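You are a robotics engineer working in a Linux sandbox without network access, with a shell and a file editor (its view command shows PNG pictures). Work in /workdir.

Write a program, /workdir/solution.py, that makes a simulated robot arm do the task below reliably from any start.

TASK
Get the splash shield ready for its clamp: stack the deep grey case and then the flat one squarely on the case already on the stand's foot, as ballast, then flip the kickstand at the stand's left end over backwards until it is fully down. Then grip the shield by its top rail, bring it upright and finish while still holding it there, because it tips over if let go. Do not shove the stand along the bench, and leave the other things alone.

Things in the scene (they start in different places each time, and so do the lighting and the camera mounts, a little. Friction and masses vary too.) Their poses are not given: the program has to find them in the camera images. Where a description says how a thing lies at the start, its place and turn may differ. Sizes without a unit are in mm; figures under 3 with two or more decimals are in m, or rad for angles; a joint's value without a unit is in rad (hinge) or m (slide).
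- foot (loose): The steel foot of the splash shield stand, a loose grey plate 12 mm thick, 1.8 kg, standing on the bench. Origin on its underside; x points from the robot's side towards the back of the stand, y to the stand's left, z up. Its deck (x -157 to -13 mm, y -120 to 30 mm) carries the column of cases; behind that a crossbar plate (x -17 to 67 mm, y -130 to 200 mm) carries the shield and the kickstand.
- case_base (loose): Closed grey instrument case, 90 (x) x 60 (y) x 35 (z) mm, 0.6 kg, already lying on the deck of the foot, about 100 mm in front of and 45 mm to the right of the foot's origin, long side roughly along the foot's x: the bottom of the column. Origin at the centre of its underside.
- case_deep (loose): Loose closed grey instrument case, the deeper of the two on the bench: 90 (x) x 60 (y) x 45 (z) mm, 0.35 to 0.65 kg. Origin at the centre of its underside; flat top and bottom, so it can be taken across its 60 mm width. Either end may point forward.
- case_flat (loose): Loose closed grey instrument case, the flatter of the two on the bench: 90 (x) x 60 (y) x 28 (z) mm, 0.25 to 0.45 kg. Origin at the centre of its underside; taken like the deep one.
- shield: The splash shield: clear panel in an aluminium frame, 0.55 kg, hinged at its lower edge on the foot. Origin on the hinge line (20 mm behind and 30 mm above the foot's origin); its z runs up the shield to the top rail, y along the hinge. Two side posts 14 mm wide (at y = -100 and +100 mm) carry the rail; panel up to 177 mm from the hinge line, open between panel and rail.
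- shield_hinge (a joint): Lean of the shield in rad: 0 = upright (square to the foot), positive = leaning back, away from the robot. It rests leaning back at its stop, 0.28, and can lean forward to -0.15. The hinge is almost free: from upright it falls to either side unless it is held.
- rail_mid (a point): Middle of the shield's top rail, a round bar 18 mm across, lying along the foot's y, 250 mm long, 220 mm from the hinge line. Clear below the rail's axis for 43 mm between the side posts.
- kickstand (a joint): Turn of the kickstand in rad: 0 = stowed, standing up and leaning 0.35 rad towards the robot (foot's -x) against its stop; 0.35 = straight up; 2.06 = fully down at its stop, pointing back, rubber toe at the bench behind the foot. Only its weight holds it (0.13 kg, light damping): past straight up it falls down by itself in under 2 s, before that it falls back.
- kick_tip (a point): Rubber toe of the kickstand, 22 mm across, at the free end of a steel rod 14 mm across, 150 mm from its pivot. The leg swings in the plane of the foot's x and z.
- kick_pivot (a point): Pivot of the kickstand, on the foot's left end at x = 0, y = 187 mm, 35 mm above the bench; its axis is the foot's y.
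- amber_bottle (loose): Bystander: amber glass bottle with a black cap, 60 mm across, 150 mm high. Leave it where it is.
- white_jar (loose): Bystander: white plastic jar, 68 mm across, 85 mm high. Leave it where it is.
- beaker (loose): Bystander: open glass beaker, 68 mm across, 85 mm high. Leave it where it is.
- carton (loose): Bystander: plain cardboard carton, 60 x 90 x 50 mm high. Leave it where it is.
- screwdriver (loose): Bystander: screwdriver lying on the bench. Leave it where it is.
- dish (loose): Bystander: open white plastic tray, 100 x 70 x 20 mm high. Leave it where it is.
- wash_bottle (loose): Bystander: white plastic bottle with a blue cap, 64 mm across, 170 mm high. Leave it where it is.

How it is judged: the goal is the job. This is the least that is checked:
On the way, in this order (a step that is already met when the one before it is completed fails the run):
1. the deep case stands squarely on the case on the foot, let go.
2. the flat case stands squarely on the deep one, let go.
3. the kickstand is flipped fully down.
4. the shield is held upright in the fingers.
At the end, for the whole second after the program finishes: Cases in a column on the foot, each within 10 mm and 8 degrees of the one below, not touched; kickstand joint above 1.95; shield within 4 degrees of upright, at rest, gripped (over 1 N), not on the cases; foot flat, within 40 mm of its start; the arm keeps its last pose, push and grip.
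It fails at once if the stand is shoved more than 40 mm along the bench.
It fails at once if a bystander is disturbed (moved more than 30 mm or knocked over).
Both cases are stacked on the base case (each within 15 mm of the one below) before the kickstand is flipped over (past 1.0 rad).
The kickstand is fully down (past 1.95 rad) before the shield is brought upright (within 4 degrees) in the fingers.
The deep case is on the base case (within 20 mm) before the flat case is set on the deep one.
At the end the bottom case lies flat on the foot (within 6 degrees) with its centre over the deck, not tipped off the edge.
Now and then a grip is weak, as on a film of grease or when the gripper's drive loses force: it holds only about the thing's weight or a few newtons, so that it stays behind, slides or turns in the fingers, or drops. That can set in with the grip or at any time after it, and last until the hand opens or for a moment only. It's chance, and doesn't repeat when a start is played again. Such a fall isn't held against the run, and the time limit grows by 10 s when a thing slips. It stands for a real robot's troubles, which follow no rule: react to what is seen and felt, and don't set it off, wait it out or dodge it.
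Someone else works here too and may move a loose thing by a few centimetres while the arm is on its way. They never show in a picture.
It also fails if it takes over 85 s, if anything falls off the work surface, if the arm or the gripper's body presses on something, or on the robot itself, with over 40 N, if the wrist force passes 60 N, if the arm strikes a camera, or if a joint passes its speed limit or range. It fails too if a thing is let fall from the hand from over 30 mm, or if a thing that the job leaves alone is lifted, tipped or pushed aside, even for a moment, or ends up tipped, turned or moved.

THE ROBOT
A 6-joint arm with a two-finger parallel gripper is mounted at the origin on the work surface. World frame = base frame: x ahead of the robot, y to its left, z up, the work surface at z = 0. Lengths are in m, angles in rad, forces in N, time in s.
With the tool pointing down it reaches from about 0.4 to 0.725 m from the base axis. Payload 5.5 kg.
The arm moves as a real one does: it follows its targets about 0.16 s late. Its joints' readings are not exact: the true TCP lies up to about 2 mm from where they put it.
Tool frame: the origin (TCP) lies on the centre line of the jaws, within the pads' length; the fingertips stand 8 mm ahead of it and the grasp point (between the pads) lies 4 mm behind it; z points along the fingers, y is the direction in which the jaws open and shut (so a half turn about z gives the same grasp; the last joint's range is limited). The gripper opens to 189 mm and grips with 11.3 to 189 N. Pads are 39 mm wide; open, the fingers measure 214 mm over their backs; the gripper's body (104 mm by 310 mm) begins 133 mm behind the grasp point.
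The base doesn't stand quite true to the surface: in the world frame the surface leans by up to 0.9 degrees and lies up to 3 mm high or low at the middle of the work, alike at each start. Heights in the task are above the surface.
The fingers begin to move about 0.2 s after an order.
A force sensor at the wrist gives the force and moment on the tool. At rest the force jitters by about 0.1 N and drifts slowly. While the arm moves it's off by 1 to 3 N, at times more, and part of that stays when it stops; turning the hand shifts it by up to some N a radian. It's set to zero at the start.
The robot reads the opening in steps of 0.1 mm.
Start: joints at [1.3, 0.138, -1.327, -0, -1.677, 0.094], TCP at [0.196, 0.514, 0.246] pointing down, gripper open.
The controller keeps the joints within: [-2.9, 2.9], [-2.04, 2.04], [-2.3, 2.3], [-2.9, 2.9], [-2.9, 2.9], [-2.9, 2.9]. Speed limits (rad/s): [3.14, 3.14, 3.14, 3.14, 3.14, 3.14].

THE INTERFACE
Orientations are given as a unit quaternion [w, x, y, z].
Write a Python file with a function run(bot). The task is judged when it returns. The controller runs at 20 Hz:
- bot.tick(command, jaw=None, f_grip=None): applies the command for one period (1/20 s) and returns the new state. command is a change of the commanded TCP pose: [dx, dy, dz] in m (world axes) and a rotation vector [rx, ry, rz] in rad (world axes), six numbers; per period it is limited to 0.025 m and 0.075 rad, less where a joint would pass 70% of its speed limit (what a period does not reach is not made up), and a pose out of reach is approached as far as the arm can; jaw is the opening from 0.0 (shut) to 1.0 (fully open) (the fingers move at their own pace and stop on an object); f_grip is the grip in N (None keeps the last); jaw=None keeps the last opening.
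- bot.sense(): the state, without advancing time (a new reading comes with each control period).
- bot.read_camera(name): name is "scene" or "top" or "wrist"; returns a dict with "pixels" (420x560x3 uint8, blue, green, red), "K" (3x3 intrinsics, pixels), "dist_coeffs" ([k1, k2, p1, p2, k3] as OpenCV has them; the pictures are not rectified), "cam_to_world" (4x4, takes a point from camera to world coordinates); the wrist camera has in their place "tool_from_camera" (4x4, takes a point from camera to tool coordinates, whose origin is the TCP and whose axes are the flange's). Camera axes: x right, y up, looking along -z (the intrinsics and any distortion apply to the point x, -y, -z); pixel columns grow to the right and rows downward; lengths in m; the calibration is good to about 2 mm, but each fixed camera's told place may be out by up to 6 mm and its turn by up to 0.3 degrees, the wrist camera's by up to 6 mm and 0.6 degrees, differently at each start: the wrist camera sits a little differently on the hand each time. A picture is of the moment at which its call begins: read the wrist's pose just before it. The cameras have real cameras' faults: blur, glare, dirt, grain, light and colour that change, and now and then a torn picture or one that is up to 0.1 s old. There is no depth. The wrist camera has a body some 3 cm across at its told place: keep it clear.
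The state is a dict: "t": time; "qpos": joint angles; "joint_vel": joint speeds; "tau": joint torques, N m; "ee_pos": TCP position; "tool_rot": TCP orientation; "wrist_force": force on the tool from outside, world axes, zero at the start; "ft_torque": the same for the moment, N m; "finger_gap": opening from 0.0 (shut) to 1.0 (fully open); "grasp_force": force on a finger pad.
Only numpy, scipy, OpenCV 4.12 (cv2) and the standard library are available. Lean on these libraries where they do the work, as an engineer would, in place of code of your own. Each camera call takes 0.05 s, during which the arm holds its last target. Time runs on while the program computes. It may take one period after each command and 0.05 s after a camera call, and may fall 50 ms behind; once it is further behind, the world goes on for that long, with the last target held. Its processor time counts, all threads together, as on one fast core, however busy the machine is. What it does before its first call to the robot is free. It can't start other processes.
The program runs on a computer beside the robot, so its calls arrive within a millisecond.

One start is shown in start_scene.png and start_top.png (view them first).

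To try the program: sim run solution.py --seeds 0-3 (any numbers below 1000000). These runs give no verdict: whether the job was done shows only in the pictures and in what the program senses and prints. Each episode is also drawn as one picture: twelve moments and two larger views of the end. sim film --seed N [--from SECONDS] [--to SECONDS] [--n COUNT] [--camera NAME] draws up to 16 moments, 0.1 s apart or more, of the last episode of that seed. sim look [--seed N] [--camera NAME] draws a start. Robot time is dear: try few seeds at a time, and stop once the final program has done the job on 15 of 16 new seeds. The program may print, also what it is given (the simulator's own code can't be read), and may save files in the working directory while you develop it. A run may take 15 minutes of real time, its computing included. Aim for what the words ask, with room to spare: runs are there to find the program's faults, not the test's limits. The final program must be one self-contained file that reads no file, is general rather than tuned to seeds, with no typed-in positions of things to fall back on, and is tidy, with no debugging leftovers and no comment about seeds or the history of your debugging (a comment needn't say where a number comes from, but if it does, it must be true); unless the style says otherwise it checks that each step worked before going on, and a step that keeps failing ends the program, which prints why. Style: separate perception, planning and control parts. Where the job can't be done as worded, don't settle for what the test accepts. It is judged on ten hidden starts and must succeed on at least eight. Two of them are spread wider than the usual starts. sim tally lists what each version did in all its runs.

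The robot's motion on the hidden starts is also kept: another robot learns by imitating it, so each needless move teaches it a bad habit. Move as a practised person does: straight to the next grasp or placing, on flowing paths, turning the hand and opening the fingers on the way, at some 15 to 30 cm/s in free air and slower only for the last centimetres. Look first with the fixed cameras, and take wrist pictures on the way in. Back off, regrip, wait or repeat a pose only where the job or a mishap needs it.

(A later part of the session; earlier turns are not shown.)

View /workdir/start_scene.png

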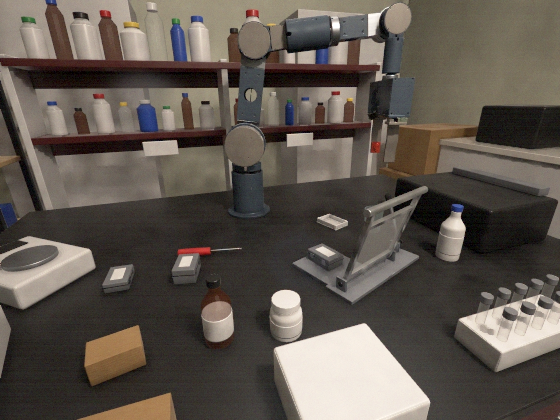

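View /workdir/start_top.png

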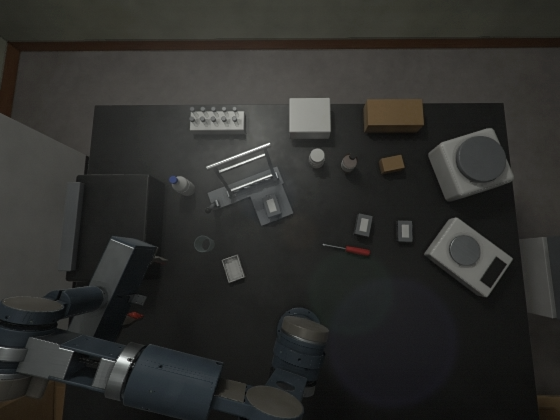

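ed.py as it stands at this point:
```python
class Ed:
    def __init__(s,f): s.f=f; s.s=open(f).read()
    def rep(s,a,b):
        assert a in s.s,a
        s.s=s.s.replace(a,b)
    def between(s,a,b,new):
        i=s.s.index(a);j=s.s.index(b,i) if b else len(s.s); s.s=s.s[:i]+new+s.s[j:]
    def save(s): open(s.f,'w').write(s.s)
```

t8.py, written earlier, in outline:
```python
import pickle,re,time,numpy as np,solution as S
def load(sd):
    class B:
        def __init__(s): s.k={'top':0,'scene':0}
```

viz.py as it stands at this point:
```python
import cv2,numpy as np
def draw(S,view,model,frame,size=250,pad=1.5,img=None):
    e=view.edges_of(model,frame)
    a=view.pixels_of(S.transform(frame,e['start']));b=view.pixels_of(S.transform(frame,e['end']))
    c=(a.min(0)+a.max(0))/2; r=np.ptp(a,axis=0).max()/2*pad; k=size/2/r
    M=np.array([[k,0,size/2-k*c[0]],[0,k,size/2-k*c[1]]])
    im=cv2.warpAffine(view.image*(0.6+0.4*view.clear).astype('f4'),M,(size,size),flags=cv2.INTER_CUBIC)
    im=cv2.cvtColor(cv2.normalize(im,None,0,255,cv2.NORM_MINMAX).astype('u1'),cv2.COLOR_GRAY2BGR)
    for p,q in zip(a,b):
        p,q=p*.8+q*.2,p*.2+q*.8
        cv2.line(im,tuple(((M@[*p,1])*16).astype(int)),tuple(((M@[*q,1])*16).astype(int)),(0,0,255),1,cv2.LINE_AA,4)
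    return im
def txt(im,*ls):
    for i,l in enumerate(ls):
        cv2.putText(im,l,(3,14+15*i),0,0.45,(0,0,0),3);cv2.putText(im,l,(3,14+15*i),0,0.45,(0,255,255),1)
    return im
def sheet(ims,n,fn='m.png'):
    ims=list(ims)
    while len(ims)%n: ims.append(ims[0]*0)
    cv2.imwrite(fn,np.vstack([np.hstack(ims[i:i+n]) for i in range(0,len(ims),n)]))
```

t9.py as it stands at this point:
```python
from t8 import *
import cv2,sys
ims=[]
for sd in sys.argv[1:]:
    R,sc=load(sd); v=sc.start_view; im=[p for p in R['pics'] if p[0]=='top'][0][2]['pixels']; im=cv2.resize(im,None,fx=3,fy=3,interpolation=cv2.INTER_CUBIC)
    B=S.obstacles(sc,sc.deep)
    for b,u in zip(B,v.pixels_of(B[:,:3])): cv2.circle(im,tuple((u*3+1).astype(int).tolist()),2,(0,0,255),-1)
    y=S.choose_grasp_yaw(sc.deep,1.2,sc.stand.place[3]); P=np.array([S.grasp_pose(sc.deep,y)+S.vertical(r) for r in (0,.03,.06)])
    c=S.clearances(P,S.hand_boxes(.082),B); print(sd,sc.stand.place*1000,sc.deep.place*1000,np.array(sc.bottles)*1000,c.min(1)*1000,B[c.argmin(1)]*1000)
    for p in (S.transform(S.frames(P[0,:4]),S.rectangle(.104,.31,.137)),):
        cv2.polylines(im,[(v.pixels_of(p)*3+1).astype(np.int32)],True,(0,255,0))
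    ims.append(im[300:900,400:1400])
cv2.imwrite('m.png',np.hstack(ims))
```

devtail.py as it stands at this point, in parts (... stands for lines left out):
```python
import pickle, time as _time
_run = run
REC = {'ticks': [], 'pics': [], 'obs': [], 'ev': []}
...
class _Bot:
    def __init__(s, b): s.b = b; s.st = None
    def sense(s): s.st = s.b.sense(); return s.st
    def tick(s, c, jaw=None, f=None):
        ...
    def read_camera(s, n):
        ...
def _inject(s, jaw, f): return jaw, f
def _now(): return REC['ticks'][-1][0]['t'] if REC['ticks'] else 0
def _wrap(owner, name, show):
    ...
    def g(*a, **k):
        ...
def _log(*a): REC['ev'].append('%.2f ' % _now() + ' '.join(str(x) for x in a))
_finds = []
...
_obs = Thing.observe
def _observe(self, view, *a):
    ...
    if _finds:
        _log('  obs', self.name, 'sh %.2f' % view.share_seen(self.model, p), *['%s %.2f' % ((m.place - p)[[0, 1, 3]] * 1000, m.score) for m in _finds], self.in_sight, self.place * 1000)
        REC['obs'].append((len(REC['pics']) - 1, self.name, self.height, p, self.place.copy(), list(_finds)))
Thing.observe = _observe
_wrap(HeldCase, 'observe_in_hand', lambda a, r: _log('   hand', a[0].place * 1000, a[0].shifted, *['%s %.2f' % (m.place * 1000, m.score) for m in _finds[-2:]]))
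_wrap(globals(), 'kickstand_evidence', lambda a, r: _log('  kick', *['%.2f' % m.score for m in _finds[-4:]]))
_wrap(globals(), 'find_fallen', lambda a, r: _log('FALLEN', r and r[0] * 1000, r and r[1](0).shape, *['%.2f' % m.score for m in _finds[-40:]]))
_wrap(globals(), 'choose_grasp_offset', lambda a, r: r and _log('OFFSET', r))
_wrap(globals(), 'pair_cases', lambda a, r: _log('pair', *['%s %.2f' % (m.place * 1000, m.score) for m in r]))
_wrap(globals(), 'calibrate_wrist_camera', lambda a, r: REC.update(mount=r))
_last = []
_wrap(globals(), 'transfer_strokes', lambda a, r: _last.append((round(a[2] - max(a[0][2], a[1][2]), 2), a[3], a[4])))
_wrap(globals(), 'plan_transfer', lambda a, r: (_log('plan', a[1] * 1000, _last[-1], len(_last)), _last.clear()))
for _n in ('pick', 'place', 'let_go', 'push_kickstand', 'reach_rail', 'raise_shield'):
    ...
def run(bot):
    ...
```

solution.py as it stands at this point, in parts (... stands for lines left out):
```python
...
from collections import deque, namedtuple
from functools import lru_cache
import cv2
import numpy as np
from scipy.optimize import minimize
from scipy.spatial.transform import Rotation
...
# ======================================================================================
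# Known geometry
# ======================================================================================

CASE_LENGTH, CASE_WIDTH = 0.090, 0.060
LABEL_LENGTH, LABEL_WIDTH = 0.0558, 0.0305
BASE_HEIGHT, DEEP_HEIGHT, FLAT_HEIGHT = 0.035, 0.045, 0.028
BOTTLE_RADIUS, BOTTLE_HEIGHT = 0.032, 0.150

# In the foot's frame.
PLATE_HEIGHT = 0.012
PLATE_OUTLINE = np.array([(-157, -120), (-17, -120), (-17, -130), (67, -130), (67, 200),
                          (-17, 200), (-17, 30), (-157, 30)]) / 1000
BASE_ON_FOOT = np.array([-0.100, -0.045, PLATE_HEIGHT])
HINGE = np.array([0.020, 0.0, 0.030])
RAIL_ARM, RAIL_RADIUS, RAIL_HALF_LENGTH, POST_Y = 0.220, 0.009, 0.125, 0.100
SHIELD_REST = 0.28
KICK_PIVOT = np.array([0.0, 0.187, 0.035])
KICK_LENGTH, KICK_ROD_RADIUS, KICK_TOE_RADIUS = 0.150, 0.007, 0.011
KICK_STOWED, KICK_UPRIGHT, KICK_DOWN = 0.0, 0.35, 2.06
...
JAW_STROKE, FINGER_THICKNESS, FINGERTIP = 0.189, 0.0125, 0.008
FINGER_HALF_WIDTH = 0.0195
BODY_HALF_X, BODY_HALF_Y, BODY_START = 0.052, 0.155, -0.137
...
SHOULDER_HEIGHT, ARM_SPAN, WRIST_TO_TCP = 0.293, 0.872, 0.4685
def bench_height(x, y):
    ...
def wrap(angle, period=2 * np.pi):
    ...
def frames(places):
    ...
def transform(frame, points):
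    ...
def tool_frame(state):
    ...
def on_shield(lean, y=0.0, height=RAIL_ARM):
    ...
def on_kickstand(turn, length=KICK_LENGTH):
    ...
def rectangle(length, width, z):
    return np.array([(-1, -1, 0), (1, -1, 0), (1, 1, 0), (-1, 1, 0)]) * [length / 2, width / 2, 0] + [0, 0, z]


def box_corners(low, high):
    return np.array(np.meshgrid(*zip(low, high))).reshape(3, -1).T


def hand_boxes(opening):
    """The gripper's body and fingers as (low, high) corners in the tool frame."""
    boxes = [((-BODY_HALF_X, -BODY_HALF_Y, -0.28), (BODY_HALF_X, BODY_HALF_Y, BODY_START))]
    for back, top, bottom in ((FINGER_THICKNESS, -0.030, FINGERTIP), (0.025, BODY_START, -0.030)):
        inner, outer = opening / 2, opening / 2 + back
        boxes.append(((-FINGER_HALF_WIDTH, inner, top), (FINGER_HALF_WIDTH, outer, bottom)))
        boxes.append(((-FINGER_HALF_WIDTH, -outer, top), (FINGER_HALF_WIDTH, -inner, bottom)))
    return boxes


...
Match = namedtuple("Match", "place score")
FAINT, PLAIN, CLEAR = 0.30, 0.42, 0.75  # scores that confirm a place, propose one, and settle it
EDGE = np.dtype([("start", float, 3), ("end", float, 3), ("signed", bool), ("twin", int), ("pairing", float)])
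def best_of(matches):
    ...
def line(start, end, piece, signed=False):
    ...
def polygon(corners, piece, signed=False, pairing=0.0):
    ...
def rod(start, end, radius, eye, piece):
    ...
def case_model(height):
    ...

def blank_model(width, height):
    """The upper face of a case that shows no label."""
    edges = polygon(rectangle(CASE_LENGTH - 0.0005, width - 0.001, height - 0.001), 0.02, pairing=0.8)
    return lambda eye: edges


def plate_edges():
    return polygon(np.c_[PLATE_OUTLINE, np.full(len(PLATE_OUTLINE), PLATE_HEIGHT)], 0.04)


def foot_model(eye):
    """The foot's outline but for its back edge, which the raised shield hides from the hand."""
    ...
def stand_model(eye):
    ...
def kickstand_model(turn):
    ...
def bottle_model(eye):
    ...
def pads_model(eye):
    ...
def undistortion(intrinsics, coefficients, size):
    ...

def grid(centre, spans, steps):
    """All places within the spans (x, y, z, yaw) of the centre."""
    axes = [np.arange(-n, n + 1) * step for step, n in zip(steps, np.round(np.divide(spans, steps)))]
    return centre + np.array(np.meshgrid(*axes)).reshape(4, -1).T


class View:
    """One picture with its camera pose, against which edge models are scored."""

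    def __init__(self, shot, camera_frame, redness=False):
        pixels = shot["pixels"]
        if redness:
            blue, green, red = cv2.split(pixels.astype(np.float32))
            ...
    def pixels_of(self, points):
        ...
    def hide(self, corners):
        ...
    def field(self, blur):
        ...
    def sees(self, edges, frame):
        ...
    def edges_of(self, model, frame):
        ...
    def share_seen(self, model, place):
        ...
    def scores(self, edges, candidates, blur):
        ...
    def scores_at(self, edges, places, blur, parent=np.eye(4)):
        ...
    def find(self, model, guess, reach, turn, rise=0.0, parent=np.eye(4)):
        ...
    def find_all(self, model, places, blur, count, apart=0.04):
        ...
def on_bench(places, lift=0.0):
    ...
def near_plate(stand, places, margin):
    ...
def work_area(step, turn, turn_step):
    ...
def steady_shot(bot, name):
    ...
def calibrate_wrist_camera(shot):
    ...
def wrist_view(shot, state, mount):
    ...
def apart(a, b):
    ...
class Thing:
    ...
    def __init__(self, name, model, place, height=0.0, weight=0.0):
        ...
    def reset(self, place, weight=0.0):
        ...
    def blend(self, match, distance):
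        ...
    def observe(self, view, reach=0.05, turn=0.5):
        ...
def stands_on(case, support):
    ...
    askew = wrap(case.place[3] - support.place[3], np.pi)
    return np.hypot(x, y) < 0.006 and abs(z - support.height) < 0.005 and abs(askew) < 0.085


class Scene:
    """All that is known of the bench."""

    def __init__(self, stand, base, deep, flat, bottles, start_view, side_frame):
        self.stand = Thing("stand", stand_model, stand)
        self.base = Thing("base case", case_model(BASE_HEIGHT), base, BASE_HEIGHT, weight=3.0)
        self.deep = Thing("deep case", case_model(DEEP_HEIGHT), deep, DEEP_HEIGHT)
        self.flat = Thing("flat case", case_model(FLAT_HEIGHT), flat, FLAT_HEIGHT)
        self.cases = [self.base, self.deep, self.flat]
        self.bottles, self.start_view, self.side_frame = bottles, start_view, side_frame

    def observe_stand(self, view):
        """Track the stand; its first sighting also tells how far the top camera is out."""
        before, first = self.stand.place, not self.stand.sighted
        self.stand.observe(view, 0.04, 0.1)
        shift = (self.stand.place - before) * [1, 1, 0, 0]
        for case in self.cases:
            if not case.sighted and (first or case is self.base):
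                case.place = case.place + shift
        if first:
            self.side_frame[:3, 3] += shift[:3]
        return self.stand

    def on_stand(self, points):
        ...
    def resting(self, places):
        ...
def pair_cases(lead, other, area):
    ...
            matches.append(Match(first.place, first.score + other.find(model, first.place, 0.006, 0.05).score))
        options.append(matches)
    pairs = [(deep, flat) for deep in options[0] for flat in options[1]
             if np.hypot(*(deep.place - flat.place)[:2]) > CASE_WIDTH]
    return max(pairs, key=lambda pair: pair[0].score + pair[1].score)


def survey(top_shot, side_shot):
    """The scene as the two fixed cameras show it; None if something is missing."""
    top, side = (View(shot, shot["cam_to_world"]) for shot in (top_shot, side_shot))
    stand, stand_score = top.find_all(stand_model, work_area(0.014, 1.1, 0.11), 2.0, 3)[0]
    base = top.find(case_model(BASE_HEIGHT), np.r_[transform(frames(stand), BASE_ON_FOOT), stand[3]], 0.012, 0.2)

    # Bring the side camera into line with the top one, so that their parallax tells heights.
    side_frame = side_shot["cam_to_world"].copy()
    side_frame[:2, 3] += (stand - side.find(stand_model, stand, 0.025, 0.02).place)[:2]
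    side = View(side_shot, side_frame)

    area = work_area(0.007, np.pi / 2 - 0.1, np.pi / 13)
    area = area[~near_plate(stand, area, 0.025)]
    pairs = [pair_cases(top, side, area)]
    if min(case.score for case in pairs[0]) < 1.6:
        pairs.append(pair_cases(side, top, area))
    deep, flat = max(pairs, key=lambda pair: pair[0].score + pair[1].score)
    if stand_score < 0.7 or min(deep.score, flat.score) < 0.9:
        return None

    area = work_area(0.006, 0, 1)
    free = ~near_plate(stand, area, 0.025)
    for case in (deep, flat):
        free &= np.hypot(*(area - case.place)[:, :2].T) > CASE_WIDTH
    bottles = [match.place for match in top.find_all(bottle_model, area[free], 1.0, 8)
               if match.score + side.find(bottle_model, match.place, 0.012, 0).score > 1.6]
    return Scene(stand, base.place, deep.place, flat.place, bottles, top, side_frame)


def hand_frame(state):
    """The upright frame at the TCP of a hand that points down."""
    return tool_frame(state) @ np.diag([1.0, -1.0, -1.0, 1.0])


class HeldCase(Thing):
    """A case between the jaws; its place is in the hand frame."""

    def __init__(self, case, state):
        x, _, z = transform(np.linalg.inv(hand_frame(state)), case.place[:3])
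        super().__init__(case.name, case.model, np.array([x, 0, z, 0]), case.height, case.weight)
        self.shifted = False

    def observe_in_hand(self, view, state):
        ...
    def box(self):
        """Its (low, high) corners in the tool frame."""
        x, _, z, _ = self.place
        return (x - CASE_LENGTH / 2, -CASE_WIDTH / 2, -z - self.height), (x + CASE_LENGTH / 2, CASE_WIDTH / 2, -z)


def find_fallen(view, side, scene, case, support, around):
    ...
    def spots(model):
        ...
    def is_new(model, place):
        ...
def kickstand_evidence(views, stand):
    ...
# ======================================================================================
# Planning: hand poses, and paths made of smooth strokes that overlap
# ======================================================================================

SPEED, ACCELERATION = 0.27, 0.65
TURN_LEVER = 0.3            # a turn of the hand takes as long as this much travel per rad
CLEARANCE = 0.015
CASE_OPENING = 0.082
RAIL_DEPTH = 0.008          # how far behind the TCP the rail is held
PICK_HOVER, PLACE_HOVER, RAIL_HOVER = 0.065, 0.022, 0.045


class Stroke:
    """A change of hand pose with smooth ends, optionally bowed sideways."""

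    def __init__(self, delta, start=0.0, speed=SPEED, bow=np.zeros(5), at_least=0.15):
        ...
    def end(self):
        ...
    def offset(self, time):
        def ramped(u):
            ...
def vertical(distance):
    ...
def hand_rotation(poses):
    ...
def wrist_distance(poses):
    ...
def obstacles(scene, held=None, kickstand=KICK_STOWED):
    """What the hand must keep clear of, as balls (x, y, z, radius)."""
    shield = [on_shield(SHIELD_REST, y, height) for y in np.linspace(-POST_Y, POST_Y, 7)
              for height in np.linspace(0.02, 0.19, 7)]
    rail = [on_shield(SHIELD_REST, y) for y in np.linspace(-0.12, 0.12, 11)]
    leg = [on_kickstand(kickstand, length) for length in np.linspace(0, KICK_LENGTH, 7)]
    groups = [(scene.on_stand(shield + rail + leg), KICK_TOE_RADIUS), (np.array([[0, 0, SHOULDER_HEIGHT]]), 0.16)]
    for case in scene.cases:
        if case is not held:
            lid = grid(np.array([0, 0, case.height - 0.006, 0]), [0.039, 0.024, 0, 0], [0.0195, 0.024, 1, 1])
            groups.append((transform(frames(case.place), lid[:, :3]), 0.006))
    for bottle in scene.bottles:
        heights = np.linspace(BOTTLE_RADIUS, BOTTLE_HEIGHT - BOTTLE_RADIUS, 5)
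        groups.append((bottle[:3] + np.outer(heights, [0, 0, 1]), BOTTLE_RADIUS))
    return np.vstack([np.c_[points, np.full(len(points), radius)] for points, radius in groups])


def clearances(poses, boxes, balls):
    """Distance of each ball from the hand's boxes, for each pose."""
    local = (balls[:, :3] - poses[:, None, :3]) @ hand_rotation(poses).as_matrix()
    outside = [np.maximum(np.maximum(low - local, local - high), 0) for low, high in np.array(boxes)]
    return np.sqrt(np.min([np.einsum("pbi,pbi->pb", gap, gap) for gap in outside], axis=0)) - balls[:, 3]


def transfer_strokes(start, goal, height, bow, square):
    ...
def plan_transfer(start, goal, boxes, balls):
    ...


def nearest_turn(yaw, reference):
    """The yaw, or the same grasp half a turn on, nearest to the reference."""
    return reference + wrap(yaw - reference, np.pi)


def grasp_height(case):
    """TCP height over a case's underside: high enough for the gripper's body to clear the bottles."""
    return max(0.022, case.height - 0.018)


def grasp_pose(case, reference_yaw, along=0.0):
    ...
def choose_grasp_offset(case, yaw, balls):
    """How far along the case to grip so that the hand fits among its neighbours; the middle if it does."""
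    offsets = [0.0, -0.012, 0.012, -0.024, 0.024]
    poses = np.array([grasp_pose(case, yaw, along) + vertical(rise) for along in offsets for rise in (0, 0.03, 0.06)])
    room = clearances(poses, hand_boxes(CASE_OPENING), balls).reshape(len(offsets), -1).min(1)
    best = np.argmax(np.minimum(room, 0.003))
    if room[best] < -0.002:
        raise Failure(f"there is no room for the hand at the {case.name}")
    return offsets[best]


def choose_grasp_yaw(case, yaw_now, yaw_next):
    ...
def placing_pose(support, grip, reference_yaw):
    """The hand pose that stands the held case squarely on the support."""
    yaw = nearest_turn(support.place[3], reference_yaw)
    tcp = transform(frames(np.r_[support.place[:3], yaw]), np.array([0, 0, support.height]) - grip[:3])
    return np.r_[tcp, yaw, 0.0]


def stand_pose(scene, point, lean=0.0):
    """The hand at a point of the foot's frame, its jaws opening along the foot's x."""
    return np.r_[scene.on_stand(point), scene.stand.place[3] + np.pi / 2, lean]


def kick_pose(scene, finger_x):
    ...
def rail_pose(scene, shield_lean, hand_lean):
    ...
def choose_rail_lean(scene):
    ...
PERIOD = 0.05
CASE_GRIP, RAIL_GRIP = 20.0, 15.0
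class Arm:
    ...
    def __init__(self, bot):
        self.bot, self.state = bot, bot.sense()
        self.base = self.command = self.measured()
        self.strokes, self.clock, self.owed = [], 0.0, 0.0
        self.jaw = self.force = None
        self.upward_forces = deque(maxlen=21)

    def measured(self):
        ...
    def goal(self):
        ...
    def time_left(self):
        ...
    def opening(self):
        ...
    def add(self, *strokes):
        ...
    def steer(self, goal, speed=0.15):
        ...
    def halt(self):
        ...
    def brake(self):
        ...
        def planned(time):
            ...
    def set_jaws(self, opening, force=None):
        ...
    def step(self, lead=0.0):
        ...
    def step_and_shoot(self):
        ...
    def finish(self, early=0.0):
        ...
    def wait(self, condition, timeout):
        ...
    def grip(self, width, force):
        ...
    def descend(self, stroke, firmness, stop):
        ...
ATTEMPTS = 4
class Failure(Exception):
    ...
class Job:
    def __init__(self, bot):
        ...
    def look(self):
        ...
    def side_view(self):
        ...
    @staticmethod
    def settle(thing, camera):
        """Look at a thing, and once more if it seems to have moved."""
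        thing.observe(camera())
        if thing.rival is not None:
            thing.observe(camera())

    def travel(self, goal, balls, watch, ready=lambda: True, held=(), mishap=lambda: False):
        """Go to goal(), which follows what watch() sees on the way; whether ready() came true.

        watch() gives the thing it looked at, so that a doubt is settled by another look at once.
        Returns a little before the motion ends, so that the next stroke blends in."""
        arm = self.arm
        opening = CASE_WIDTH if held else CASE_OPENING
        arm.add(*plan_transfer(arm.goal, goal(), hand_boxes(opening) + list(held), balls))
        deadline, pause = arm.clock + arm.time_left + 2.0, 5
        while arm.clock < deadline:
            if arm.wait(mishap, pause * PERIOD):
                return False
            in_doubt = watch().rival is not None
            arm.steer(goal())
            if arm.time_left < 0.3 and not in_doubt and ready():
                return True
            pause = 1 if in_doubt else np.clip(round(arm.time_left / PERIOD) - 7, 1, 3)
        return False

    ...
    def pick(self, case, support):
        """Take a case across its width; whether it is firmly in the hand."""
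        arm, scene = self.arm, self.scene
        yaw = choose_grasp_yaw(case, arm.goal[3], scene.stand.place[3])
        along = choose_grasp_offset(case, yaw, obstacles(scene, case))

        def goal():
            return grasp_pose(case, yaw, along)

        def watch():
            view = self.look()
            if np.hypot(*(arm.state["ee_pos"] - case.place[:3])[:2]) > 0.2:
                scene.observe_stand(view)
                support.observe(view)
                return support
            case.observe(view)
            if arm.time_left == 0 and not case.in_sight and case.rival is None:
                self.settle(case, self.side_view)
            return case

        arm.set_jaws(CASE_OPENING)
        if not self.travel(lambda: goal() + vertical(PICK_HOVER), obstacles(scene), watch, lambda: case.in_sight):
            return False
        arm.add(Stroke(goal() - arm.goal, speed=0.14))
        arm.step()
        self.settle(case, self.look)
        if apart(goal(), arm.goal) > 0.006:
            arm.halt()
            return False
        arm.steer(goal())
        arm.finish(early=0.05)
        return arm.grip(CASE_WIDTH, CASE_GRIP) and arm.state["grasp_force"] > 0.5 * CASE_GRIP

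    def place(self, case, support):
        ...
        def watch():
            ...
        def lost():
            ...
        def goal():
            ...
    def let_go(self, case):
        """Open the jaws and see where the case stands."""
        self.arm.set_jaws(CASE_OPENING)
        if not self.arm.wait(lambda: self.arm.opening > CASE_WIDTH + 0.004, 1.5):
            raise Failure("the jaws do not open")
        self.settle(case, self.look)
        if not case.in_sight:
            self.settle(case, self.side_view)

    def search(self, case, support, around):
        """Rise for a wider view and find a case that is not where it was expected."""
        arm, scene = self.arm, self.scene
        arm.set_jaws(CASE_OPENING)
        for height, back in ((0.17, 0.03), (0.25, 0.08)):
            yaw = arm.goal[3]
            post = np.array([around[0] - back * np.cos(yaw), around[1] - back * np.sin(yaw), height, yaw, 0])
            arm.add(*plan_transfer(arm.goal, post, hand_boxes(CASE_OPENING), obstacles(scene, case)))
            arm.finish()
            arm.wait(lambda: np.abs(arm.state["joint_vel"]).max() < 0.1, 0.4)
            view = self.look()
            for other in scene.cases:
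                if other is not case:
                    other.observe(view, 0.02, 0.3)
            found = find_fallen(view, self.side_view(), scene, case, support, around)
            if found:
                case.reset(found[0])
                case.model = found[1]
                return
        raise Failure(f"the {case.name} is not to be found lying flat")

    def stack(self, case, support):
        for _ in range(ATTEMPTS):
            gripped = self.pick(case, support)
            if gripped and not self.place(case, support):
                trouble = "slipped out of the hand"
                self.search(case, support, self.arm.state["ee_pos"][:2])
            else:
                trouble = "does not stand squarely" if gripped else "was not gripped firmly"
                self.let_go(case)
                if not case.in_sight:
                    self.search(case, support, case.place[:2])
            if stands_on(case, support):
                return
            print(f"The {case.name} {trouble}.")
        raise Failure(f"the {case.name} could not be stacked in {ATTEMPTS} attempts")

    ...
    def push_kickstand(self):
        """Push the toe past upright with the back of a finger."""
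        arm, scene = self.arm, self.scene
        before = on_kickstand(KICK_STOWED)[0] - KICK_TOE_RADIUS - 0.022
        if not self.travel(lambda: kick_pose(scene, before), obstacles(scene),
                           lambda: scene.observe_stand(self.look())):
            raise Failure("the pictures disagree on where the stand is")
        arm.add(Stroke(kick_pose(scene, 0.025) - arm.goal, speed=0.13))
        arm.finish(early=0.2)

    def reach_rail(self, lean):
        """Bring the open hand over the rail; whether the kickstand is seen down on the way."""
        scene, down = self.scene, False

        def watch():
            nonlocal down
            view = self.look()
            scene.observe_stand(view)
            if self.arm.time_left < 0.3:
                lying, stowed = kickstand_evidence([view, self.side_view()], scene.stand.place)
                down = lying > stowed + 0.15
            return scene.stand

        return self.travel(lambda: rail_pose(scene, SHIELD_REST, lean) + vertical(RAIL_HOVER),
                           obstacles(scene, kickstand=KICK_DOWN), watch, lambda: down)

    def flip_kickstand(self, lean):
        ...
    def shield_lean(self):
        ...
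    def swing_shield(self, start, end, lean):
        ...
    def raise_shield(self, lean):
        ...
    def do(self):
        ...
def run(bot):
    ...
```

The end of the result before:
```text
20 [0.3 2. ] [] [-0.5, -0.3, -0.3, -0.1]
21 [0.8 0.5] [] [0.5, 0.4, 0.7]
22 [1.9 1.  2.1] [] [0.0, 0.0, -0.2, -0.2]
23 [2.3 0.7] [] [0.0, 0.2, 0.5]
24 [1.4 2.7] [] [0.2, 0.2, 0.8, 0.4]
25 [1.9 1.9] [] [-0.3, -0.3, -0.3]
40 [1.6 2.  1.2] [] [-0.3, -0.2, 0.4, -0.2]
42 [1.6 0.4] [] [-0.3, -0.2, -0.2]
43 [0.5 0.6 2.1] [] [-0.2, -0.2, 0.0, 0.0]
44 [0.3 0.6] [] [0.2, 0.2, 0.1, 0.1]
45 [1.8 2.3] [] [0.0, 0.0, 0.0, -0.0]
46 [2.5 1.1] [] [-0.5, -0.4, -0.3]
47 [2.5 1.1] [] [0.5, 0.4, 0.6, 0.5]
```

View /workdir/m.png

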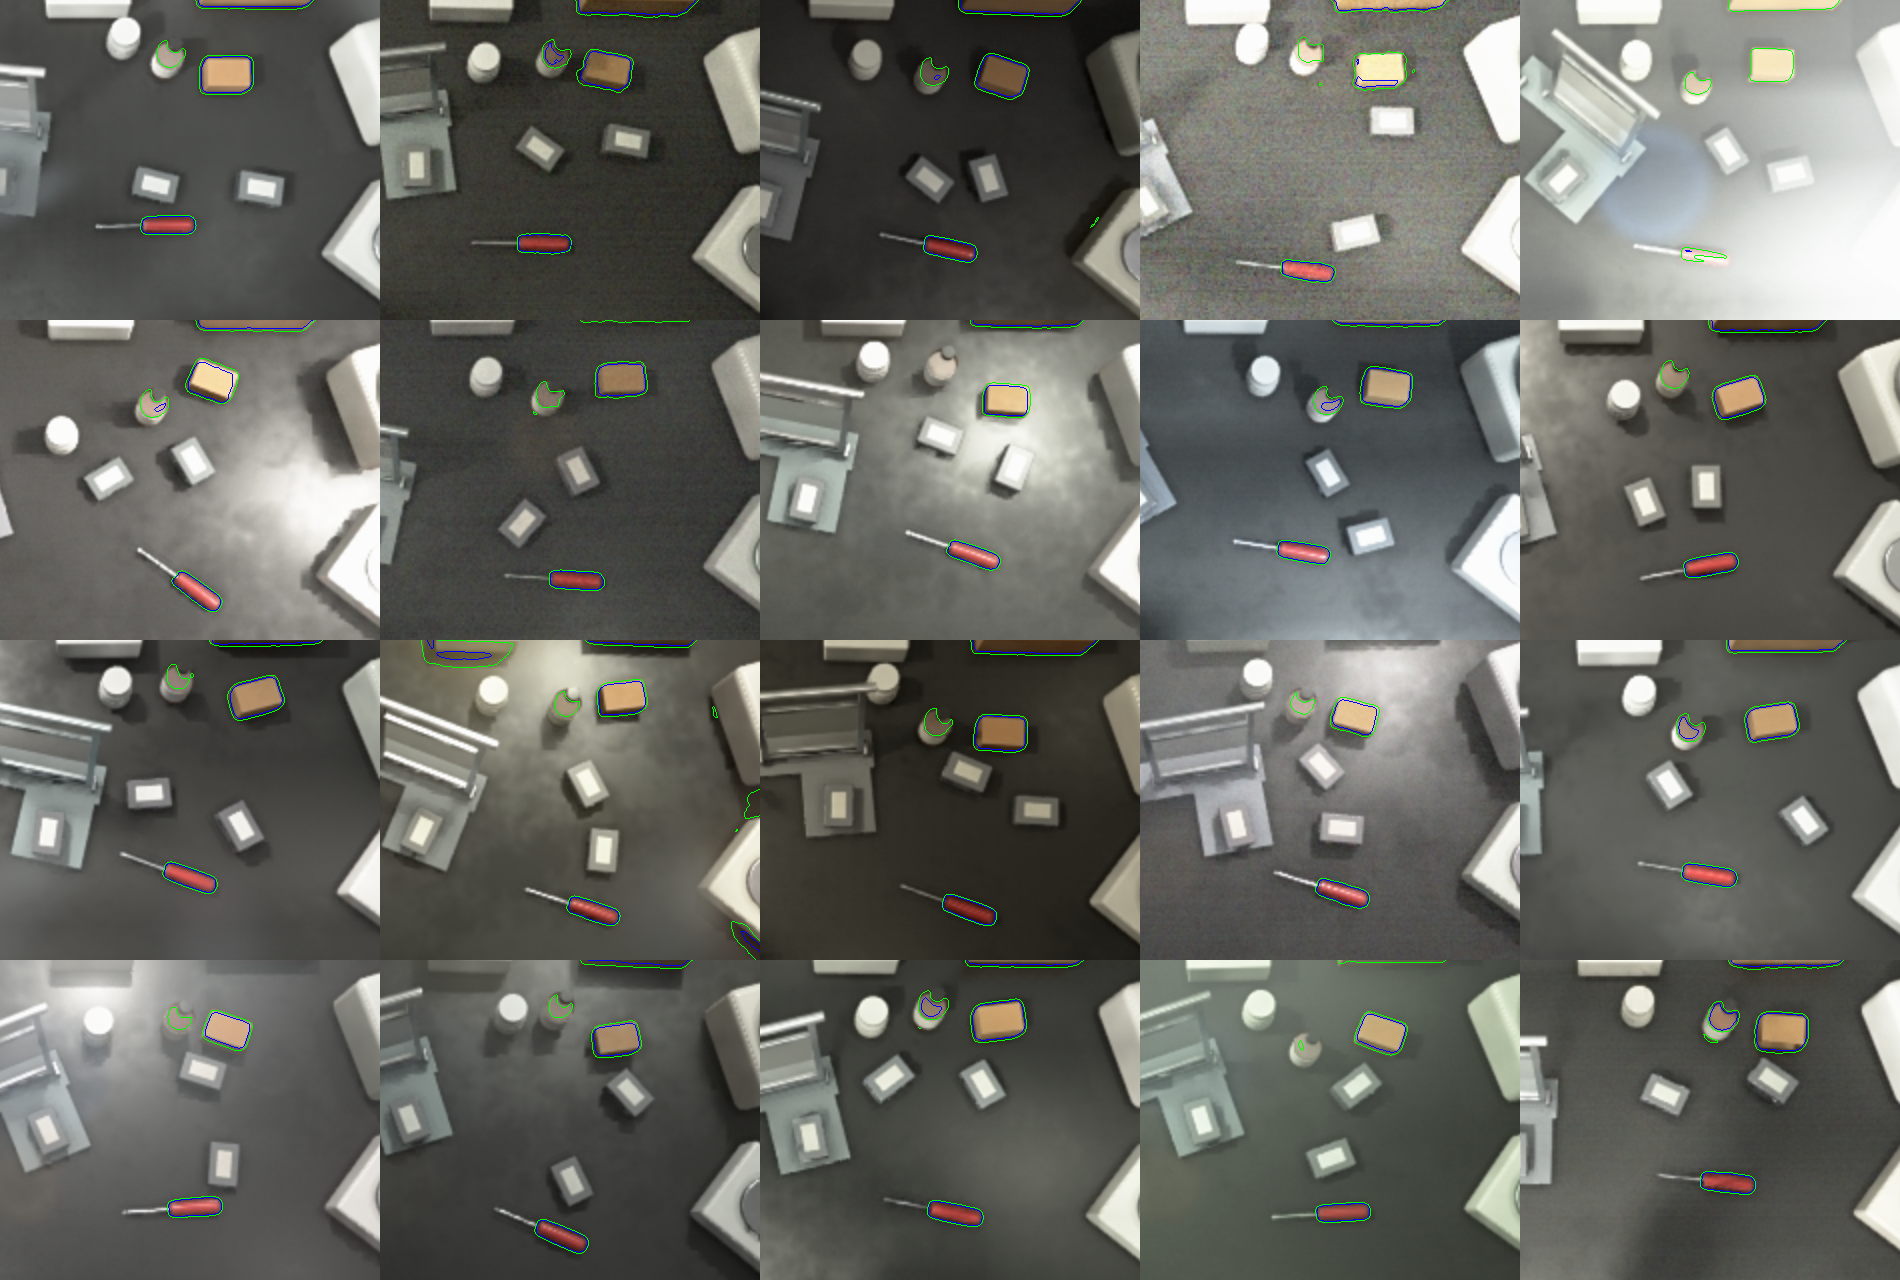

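```bash
cd /workdir; python3 - <<'E'
from ed import Ed
e=Ed('solution.py');rep,between=e.rep,e.between
rep("BOTTLE_RADIUS, BOTTLE_HEIGHT = 0.032, 0.150\n","BOTTLE_RADIUS, BOTTLE_HEIGHT = 0.032, 0.150\nCARTON_SIZE, HANDLE_SIZE = (0.090, 0.060, 0.050), (0.104, 0.026, 0.026)\n")
rep("def plate_edges",'''def patch_model(size):
    """A coloured block's outline from above, widened by the sides that show."""
    length, width, height = size
    edges = polygon(rectangle(length + 0.15 * height, width + 0.25 * height, height / 2), 0.02, True, pairing=0.5)
    return lambda eye: edges


def plate_edges''')
rep('''def hand_boxes(''','''def block_balls(place, size, radius=0.005):
    """Balls (x, y, z, radius) that line the top of a block."""
    half = np.array(size[:2]) / 2 - radius
    top = grid(np.array([0, 0, size[2] - radius, 0]), [*half, 0, 0], [half[0] / 3, half[1] / 2, 1, 1])
    return np.c_[transform(frames(place), top[:, :3]), np.full(len(top), radius)]


def bottle_balls(place):
    heights = np.linspace(BOTTLE_RADIUS, BOTTLE_HEIGHT - BOTTLE_RADIUS, 5)
    return np.array([[place[0], place[1], place[2] + height, BOTTLE_RADIUS] for height in heights])


def hand_boxes(''')
s=e.s; i=s.index("def grid(");j=s.index("class View"); g=s[i:j]; e.s=s[:i]+s[j:]; rep("def block_balls",g+"def block_balls")
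between("    area = work_area(0.006, 0, 1)","def hand_frame",'''    bystanders = find_bystanders(top_shot, top, side, stand, [deep.place, flat.place])
    return Scene(stand, base.place, deep.place, flat.place, bystanders, top, side_frame)


''')
rep("def survey(",'''def find_bystanders(top_shot, top, side, stand, cases):
    """Balls round the carton, the screwdriver's handle, and the jars and bottles, as far as they show."""
    area = work_area(0.006, 0, 1)
    area = area[~near_plate(stand, area, 0.025)]
    for case in cases:
        area = area[np.hypot(*(area - case)[:, :2].T) > 0.7 * CASE_WIDTH]
    balls = [np.zeros((0, 4))]

    colour = View(top_shot, top_shot["cam_to_world"], redness=True)
    u, v = np.clip(colour.pixels_of(area[:, :3] + [0, 0, 0.02]), 0, np.flip(colour.image.shape) - 1).astype(int).T
    reddest = area[np.argsort(-colour.image[v, u])[:800]]
    turned = (reddest[:, None] + np.outer(np.arange(13) * np.pi / 13, [0, 0, 0, 1])).reshape(-1, 4)
    for size in (CARTON_SIZE, HANDLE_SIZE):
        match = colour.find_all(patch_model(size), turned, 1.0, 2)[0]
        if match.score > CLEAR:
            balls.append(block_balls(match.place, size))
            area = area[np.hypot(*(area - match.place)[:, :2].T) > 0.05]

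    for match in top.find_all(bottle_model, area, 1.0, 8):
        if match.score + side.find(bottle_model, match.place, 0.012, 0).score > 1.7:
            balls.append(bottle_balls(match.place))
    return np.vstack(balls)


def survey(''')
rep("flat, bottles, start_view","flat, bystanders, start_view");rep("self.bottles, self.start_view, self.side_frame = bottles,","self.bystanders, self.start_view, self.side_frame = bystanders,")
rep("            self.side_frame[:3, 3] += shift[:3]\n","            self.bystanders[:, :3] += shift[:3]\n            self.side_frame[:3, 3] += shift[:3]\n")
between("    groups = [(scene.on_stand","def clearances",'''    stand = scene.on_stand(shield + rail + leg)
    cases = [block_balls(case.place, (CASE_LENGTH, CASE_WIDTH, case.height)) for case in scene.cases if case is not held]
    return np.vstack([np.c_[stand, np.full(len(stand), KICK_TOE_RADIUS)], [0, 0, SHOULDER_HEIGHT, 0.16],
                      scene.bystanders, *cases])


''')
rep("CASE_OPENING = 0.082\n","JAW_PLAY = 0.018            # how much wider than a case the jaws open\nOPENING = CASE_WIDTH + JAW_PLAY\n")
between("def grasp_height","def stand_pose",'''class Grasp(namedtuple("Grasp", "yaw turn along")):
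    """The hand's yaw, its turn from the case's long side (0 or a quarter), and its shift from the middle."""

    @property
    def width(self):
        return CASE_LENGTH if self.turn else CASE_WIDTH

    def pose(self, case):
        x, y, z, _ = case.place
        yaw = nearest_turn(case.place[3] + self.turn, self.yaw)
        height = max(0.022, case.height - 0.018)    # keeps the gripper's body above the bottles
        return np.array([x + self.along * np.cos(yaw), y + self.along * np.sin(yaw), z + height, yaw, 0.0])

    def room(self, case, balls):
        poses = np.array([self.pose(case) + vertical(rise) for rise in (0, 0.03, 0.06)])
        return clearances(poses, hand_boxes(self.width + JAW_PLAY), balls).min()


def choose_grasp(scene, case, yaw_now):
    """Across the middle of the case's width if the hand fits there, else shifted, else across its ends."""
    bearing = np.arctan2(case.place[1], case.place[0]) + 0.1
    options = []
    for turn, shifts in ((0.0, (0, -0.012, 0.012, -0.022, 0.022)), (np.pi / 2, (0, -0.01, 0.01))):
        # Of the two ways round, take the one that needs less turning and keeps the last joint in range.
        yaws = [yaw for yaw in wrap(case.place[3] + turn, np.pi) + np.pi * np.arange(-1, 2) if abs(yaw - bearing) < 2.3]
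        yaw = min(yaws, key=lambda yaw: abs(yaw - turn - scene.stand.place[3]) + 0.3 * abs(yaw - yaw_now))
        options += [Grasp(yaw, turn, along) for along in shifts]
    balls = obstacles(scene, case)
    rooms = [min(grasp.room(case, balls), 0.005) for grasp in options]
    if max(rooms) < -0.006:
        raise Failure(f"there is no room for the hand at the {case.name}")
    return options[np.argmax(rooms)]


def placing_pose(support, held, stand_yaw):
    """The hand pose that stands the held case squarely on the support, the camera facing the stand."""
    yaw = nearest_turn(support.place[3], stand_yaw) + held.turn
    tcp = transform(frames(np.r_[support.place[:3], yaw]), np.array([0, 0, support.height]) - held.place[:3])
    return np.r_[tcp, yaw, 0.0]


''')
rep("def __init__(self, case, state):","def __init__(self, case, turn, state):");rep("np.array([x, 0, z, 0]), case.height, case.weight)\n        self.shifted = False","np.array([x, 0, z, turn]), case.height, case.weight)\n        self.turn, self.shifted = turn, False")
rep('''        return (x - CASE_LENGTH / 2, -CASE_WIDTH / 2, -z - self.height), (x + CASE_LENGTH / 2, CASE_WIDTH / 2, -z)''','''        along, across = (CASE_WIDTH, CASE_LENGTH) if self.turn else (CASE_LENGTH, CASE_WIDTH)
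        return (x - along / 2, -across / 2, -z - self.height), (x + along / 2, across / 2, -z)''')
between("    def travel(self","    def search",'''    def travel(self, goal, balls, watch, opening=None, held=(), ready=lambda: True, mishap=lambda: False):
        """Go to goal(), which follows what watch() sees on the way; whether ready() came true.

        watch() gives the thing it looked at, so that a doubt is settled by another look at once.
        The jaws take the opening once they are clear of the start.
        Returns a little before the motion ends, so that the next stroke blends in."""
        arm = self.arm
        boxes = hand_boxes(min(arm.jaw * JAW_STROKE or arm.opening, CASE_LENGTH + JAW_PLAY)) + list(held)
        arm.add(*plan_transfer(arm.goal, goal(), boxes, balls))
        begun, deadline, pause = arm.clock, arm.clock + arm.time_left + 2.0, 5
        while arm.clock < deadline:
            if arm.wait(mishap, pause * PERIOD):
                arm.brake()
                return False
            in_doubt = watch().rival is not None
            arm.steer(goal())
            if opening and (arm.clock > begun + 0.5 or arm.time_left < 0.3):
                arm.set_jaws(opening)
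            if arm.time_left < 0.3 and not in_doubt and ready():
                return True
            pause = 1 if in_doubt else np.clip(round(arm.time_left / PERIOD) - 7, 1, 3)
        return False

    # ---- the cases

    def approach(self, case, support, grasp):
        """Bring the open hand over a case; False if it is not seen, or was moved to where the grasp won't fit."""
        arm, scene = self.arm, self.scene
        expected, cramped = case.place, False

        def watch():
            nonlocal cramped
            view = self.look()
            if np.hypot(*(arm.state["ee_pos"] - case.place[:3])[:2]) > 0.2:
                scene.observe_stand(view)
                support.observe(view)
                return support
            case.observe(view)
            if arm.time_left == 0 and not case.in_sight and case.rival is None:
                self.settle(case, self.side_view)
            cramped = apart(case.place, expected) > 0.015 and grasp.room(case, obstacles(scene, case)) < 0.003
            return case

        case.in_sight = False
        return self.travel(lambda: grasp.pose(case) + vertical(PICK_HOVER), obstacles(scene), watch,
                           grasp.width + JAW_PLAY, ready=lambda: case.in_sight and not cramped, mishap=lambda: cramped)

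    def pick(self, case, support):
        """Take hold of a case; the grasp, and whether it is firm."""
        arm = self.arm
        for _ in range(2):
            grasp = choose_grasp(self.scene, case, arm.goal[3])
            if self.approach(case, support, grasp):
                break
            if not case.in_sight:
                return grasp, False
        else:
            return grasp, False
        arm.add(Stroke(grasp.pose(case) - arm.goal, speed=0.14))
        arm.step()
        self.settle(case, self.look)
        if apart(grasp.pose(case), arm.goal) > 0.006:
            arm.halt()
            return grasp, False
        arm.steer(grasp.pose(case))
        arm.finish(early=0.05)
        return grasp, arm.grip(grasp.width, CASE_GRIP) and arm.state["grasp_force"] > 0.5 * CASE_GRIP

    def place(self, case, support, grasp):
        """Carry the held case to the support and stand it there; False if it left the hand."""
        arm, scene = self.arm, self.scene
        held = HeldCase(case, grasp.turn, arm.state)

        def watch():
            view = self.look()
            held.observe_in_hand(view, arm.state)
            view.hide(transform(tool_frame(arm.state), box_corners(*held.box())))
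            support.observe(view)
            return support

        def lost():
            return arm.opening < grasp.width - 0.008

        def goal():
            return placing_pose(support, held, scene.stand.place[3])

        self.travel(lambda: goal() + vertical(PLACE_HOVER), obstacles(scene, case), watch,
                    held=[held.box()], mishap=lost)
        if lost():
            return False
        # A case that has shifted in the fingers may touch early, so the creeping starts higher.
        short = 0.010 if held.shifted else 0.0015
        if not arm.descend(Stroke(goal() + vertical(short) - arm.goal, speed=0.08), 10.0, lost):
            if not arm.descend(Stroke(vertical(-short - 0.05), speed=0.009), 4.0, lost):
                raise Failure(f"nothing bears the {case.name}")
        x, y, _ = transform(hand_frame(arm.state), held.place[:3])
        case.reset(np.array([x, y, support.place[2] + support.height, arm.command[3] - grasp.turn]), weight=10.0)
        return not lost()

    def let_go(self, case, grasp):
        """Open the jaws and see where the case stands."""
        self.arm.set_jaws(grasp.width + JAW_PLAY)
        if not self.arm.wait(lambda: self.arm.opening > grasp.width + 0.004, 1.5):
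            raise Failure("the jaws do not open")
        self.settle(case, self.look)
        if not case.in_sight:
            self.settle(case, self.side_view)

''')
rep('''        arm.set_jaws(CASE_OPENING)
        for height''','''        if arm.opening < OPENING:
            arm.set_jaws(OPENING)
        for height''')
rep('''            gripped = self.pick(case, support)
            if gripped and not self.place(case, support):''','''            grasp, gripped = self.pick(case, support)
            if gripped and not self.place(case, support, grasp):''');rep("self.let_go(case)","self.let_go(case, grasp)")
rep("lambda: scene.observe_stand(self.look())):","lambda: scene.observe_stand(self.look()), OPENING):")
rep("watch, lambda: down)","watch, ready=lambda: down)")
rep("CASE_OPENING","OPENING")
rep("self.jaw = self.force = None","self.jaw, self.force = 1.0, None")
e.save()
e=Ed('devtail.py');e.rep("'choose_grasp_offset', lambda a, r: r and _log('OFFSET', r)","'choose_grasp', lambda a, r: _log('OFFSET' if r.turn or r.along else 'grasp', r, '%.1f' % (r.room(a[1], obstacles(a[0], a[1])) * 1000))");e.save()
E
cat > t9.py <<'E'
from t8 import *
import cv2,sys
from viz import sheet,txt
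ims=[]
for sd in sys.argv[1:]:
    t=time.process_time();R,sc=load(sd); v=sc.start_view; im=[p for p in R['pics'] if p[0]=='top'][0][2]['pixels']; im=cv2.resize(im,None,fx=2,fy=2,interpolation=cv2.INTER_CUBIC)
    B=sc.bystanders
    for b,u in zip(B,v.pixels_of(B[:,:3])): cv2.circle(im,tuple((u*2+1).astype(int).tolist()),1,(0,255,0),-1)
    t=time.process_time()-t;G=[S.choose_grasp(sc,c,1.2) for c in (sc.deep,sc.flat)]
    print(sd,'%.2f'%t,[(round(g.turn,1),g.along,round(float(g.room(c,S.obstacles(sc,c)))*1000,1)) for g,c in zip(G,(sc.deep,sc.flat))])
    ims.append(txt(im[260:580,500:900].copy(),sd))
sheet(ims,5)
E
OMP_NUM_THREADS=1 python3 t9.py 0 1 9 12 15 20 21 22 23 24 25 30 31 32 33 40 41 42 43 44 45 46 47
```

View /workdir/m.png

```text
0 0.49 [(0.0, 0, 109.9), (0.0, 0, 15.8)]
1 0.53 [(0.0, 0, 13.5), (0.0, 0, 97.4)]
9 0.55 [(0.0, 0, 43.0), (0.0, 0, 119.8)]
12 0.53 [(0.0, 0, 62.6), (0.0, 0, 8.5)]
15 0.84 [(0.0, 0, 64.0), (0.0, 0, 8.2)]
20 0.50 [(0.0, 0, 58.1), (0.0, 0, 51.7)]
21 0.58 [(0.0, 0, 45.6), (0.0, 0, 33.5)]
22 0.60 [(0.0, 0, 70.2), (0.0, 0, 25.5)]
23 0.74 [(0.0, 0, 65.5), (0.0, 0, 66.3)]
24 0.71 [(0.0, 0, 13.0), (0.0, 0, 74.5)]
25 0.75 [(0.0, 0, 34.8), (0.0, 0, 32.3)]
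30 0.57 [(0.0, 0, 141.3), (0.0, 0, 92.9)]
31 0.47 [(0.0, 0, 122.9), (0.0, 0, 18.4)]
32 0.46 [(0.0, 0, 86.0), (0.0, 0, 41.7)]
33 0.49 [(0.0, 0, 68.7), (0.0, 0, 43.3)]
40 0.47 [(0.0, 0, 16.1), (0.0, 0, 126.5)]
41 0.42 [(0.0, 0, 17.5), (0.0, 0, 59.1)]
42 0.49 [(0.0, 0, 47.0), (0.0, 0, 50.2)]
43 0.44 [(0.0, 0, 5.8), (0.0, 0, 61.5)]
44 0.51 [(0.0, 0, 13.8), (0.0, 0, 45.5)]
45 0.54 [(0.0, 0, 23.6), (0.0, 0, 10.9)]
46 0.58 [(0.0, 0, 89.9), (0.0, 0, 48.8)]
47 0.58 [(0.0, 0, 63.7), (0.0, 0, 35.4)]
```

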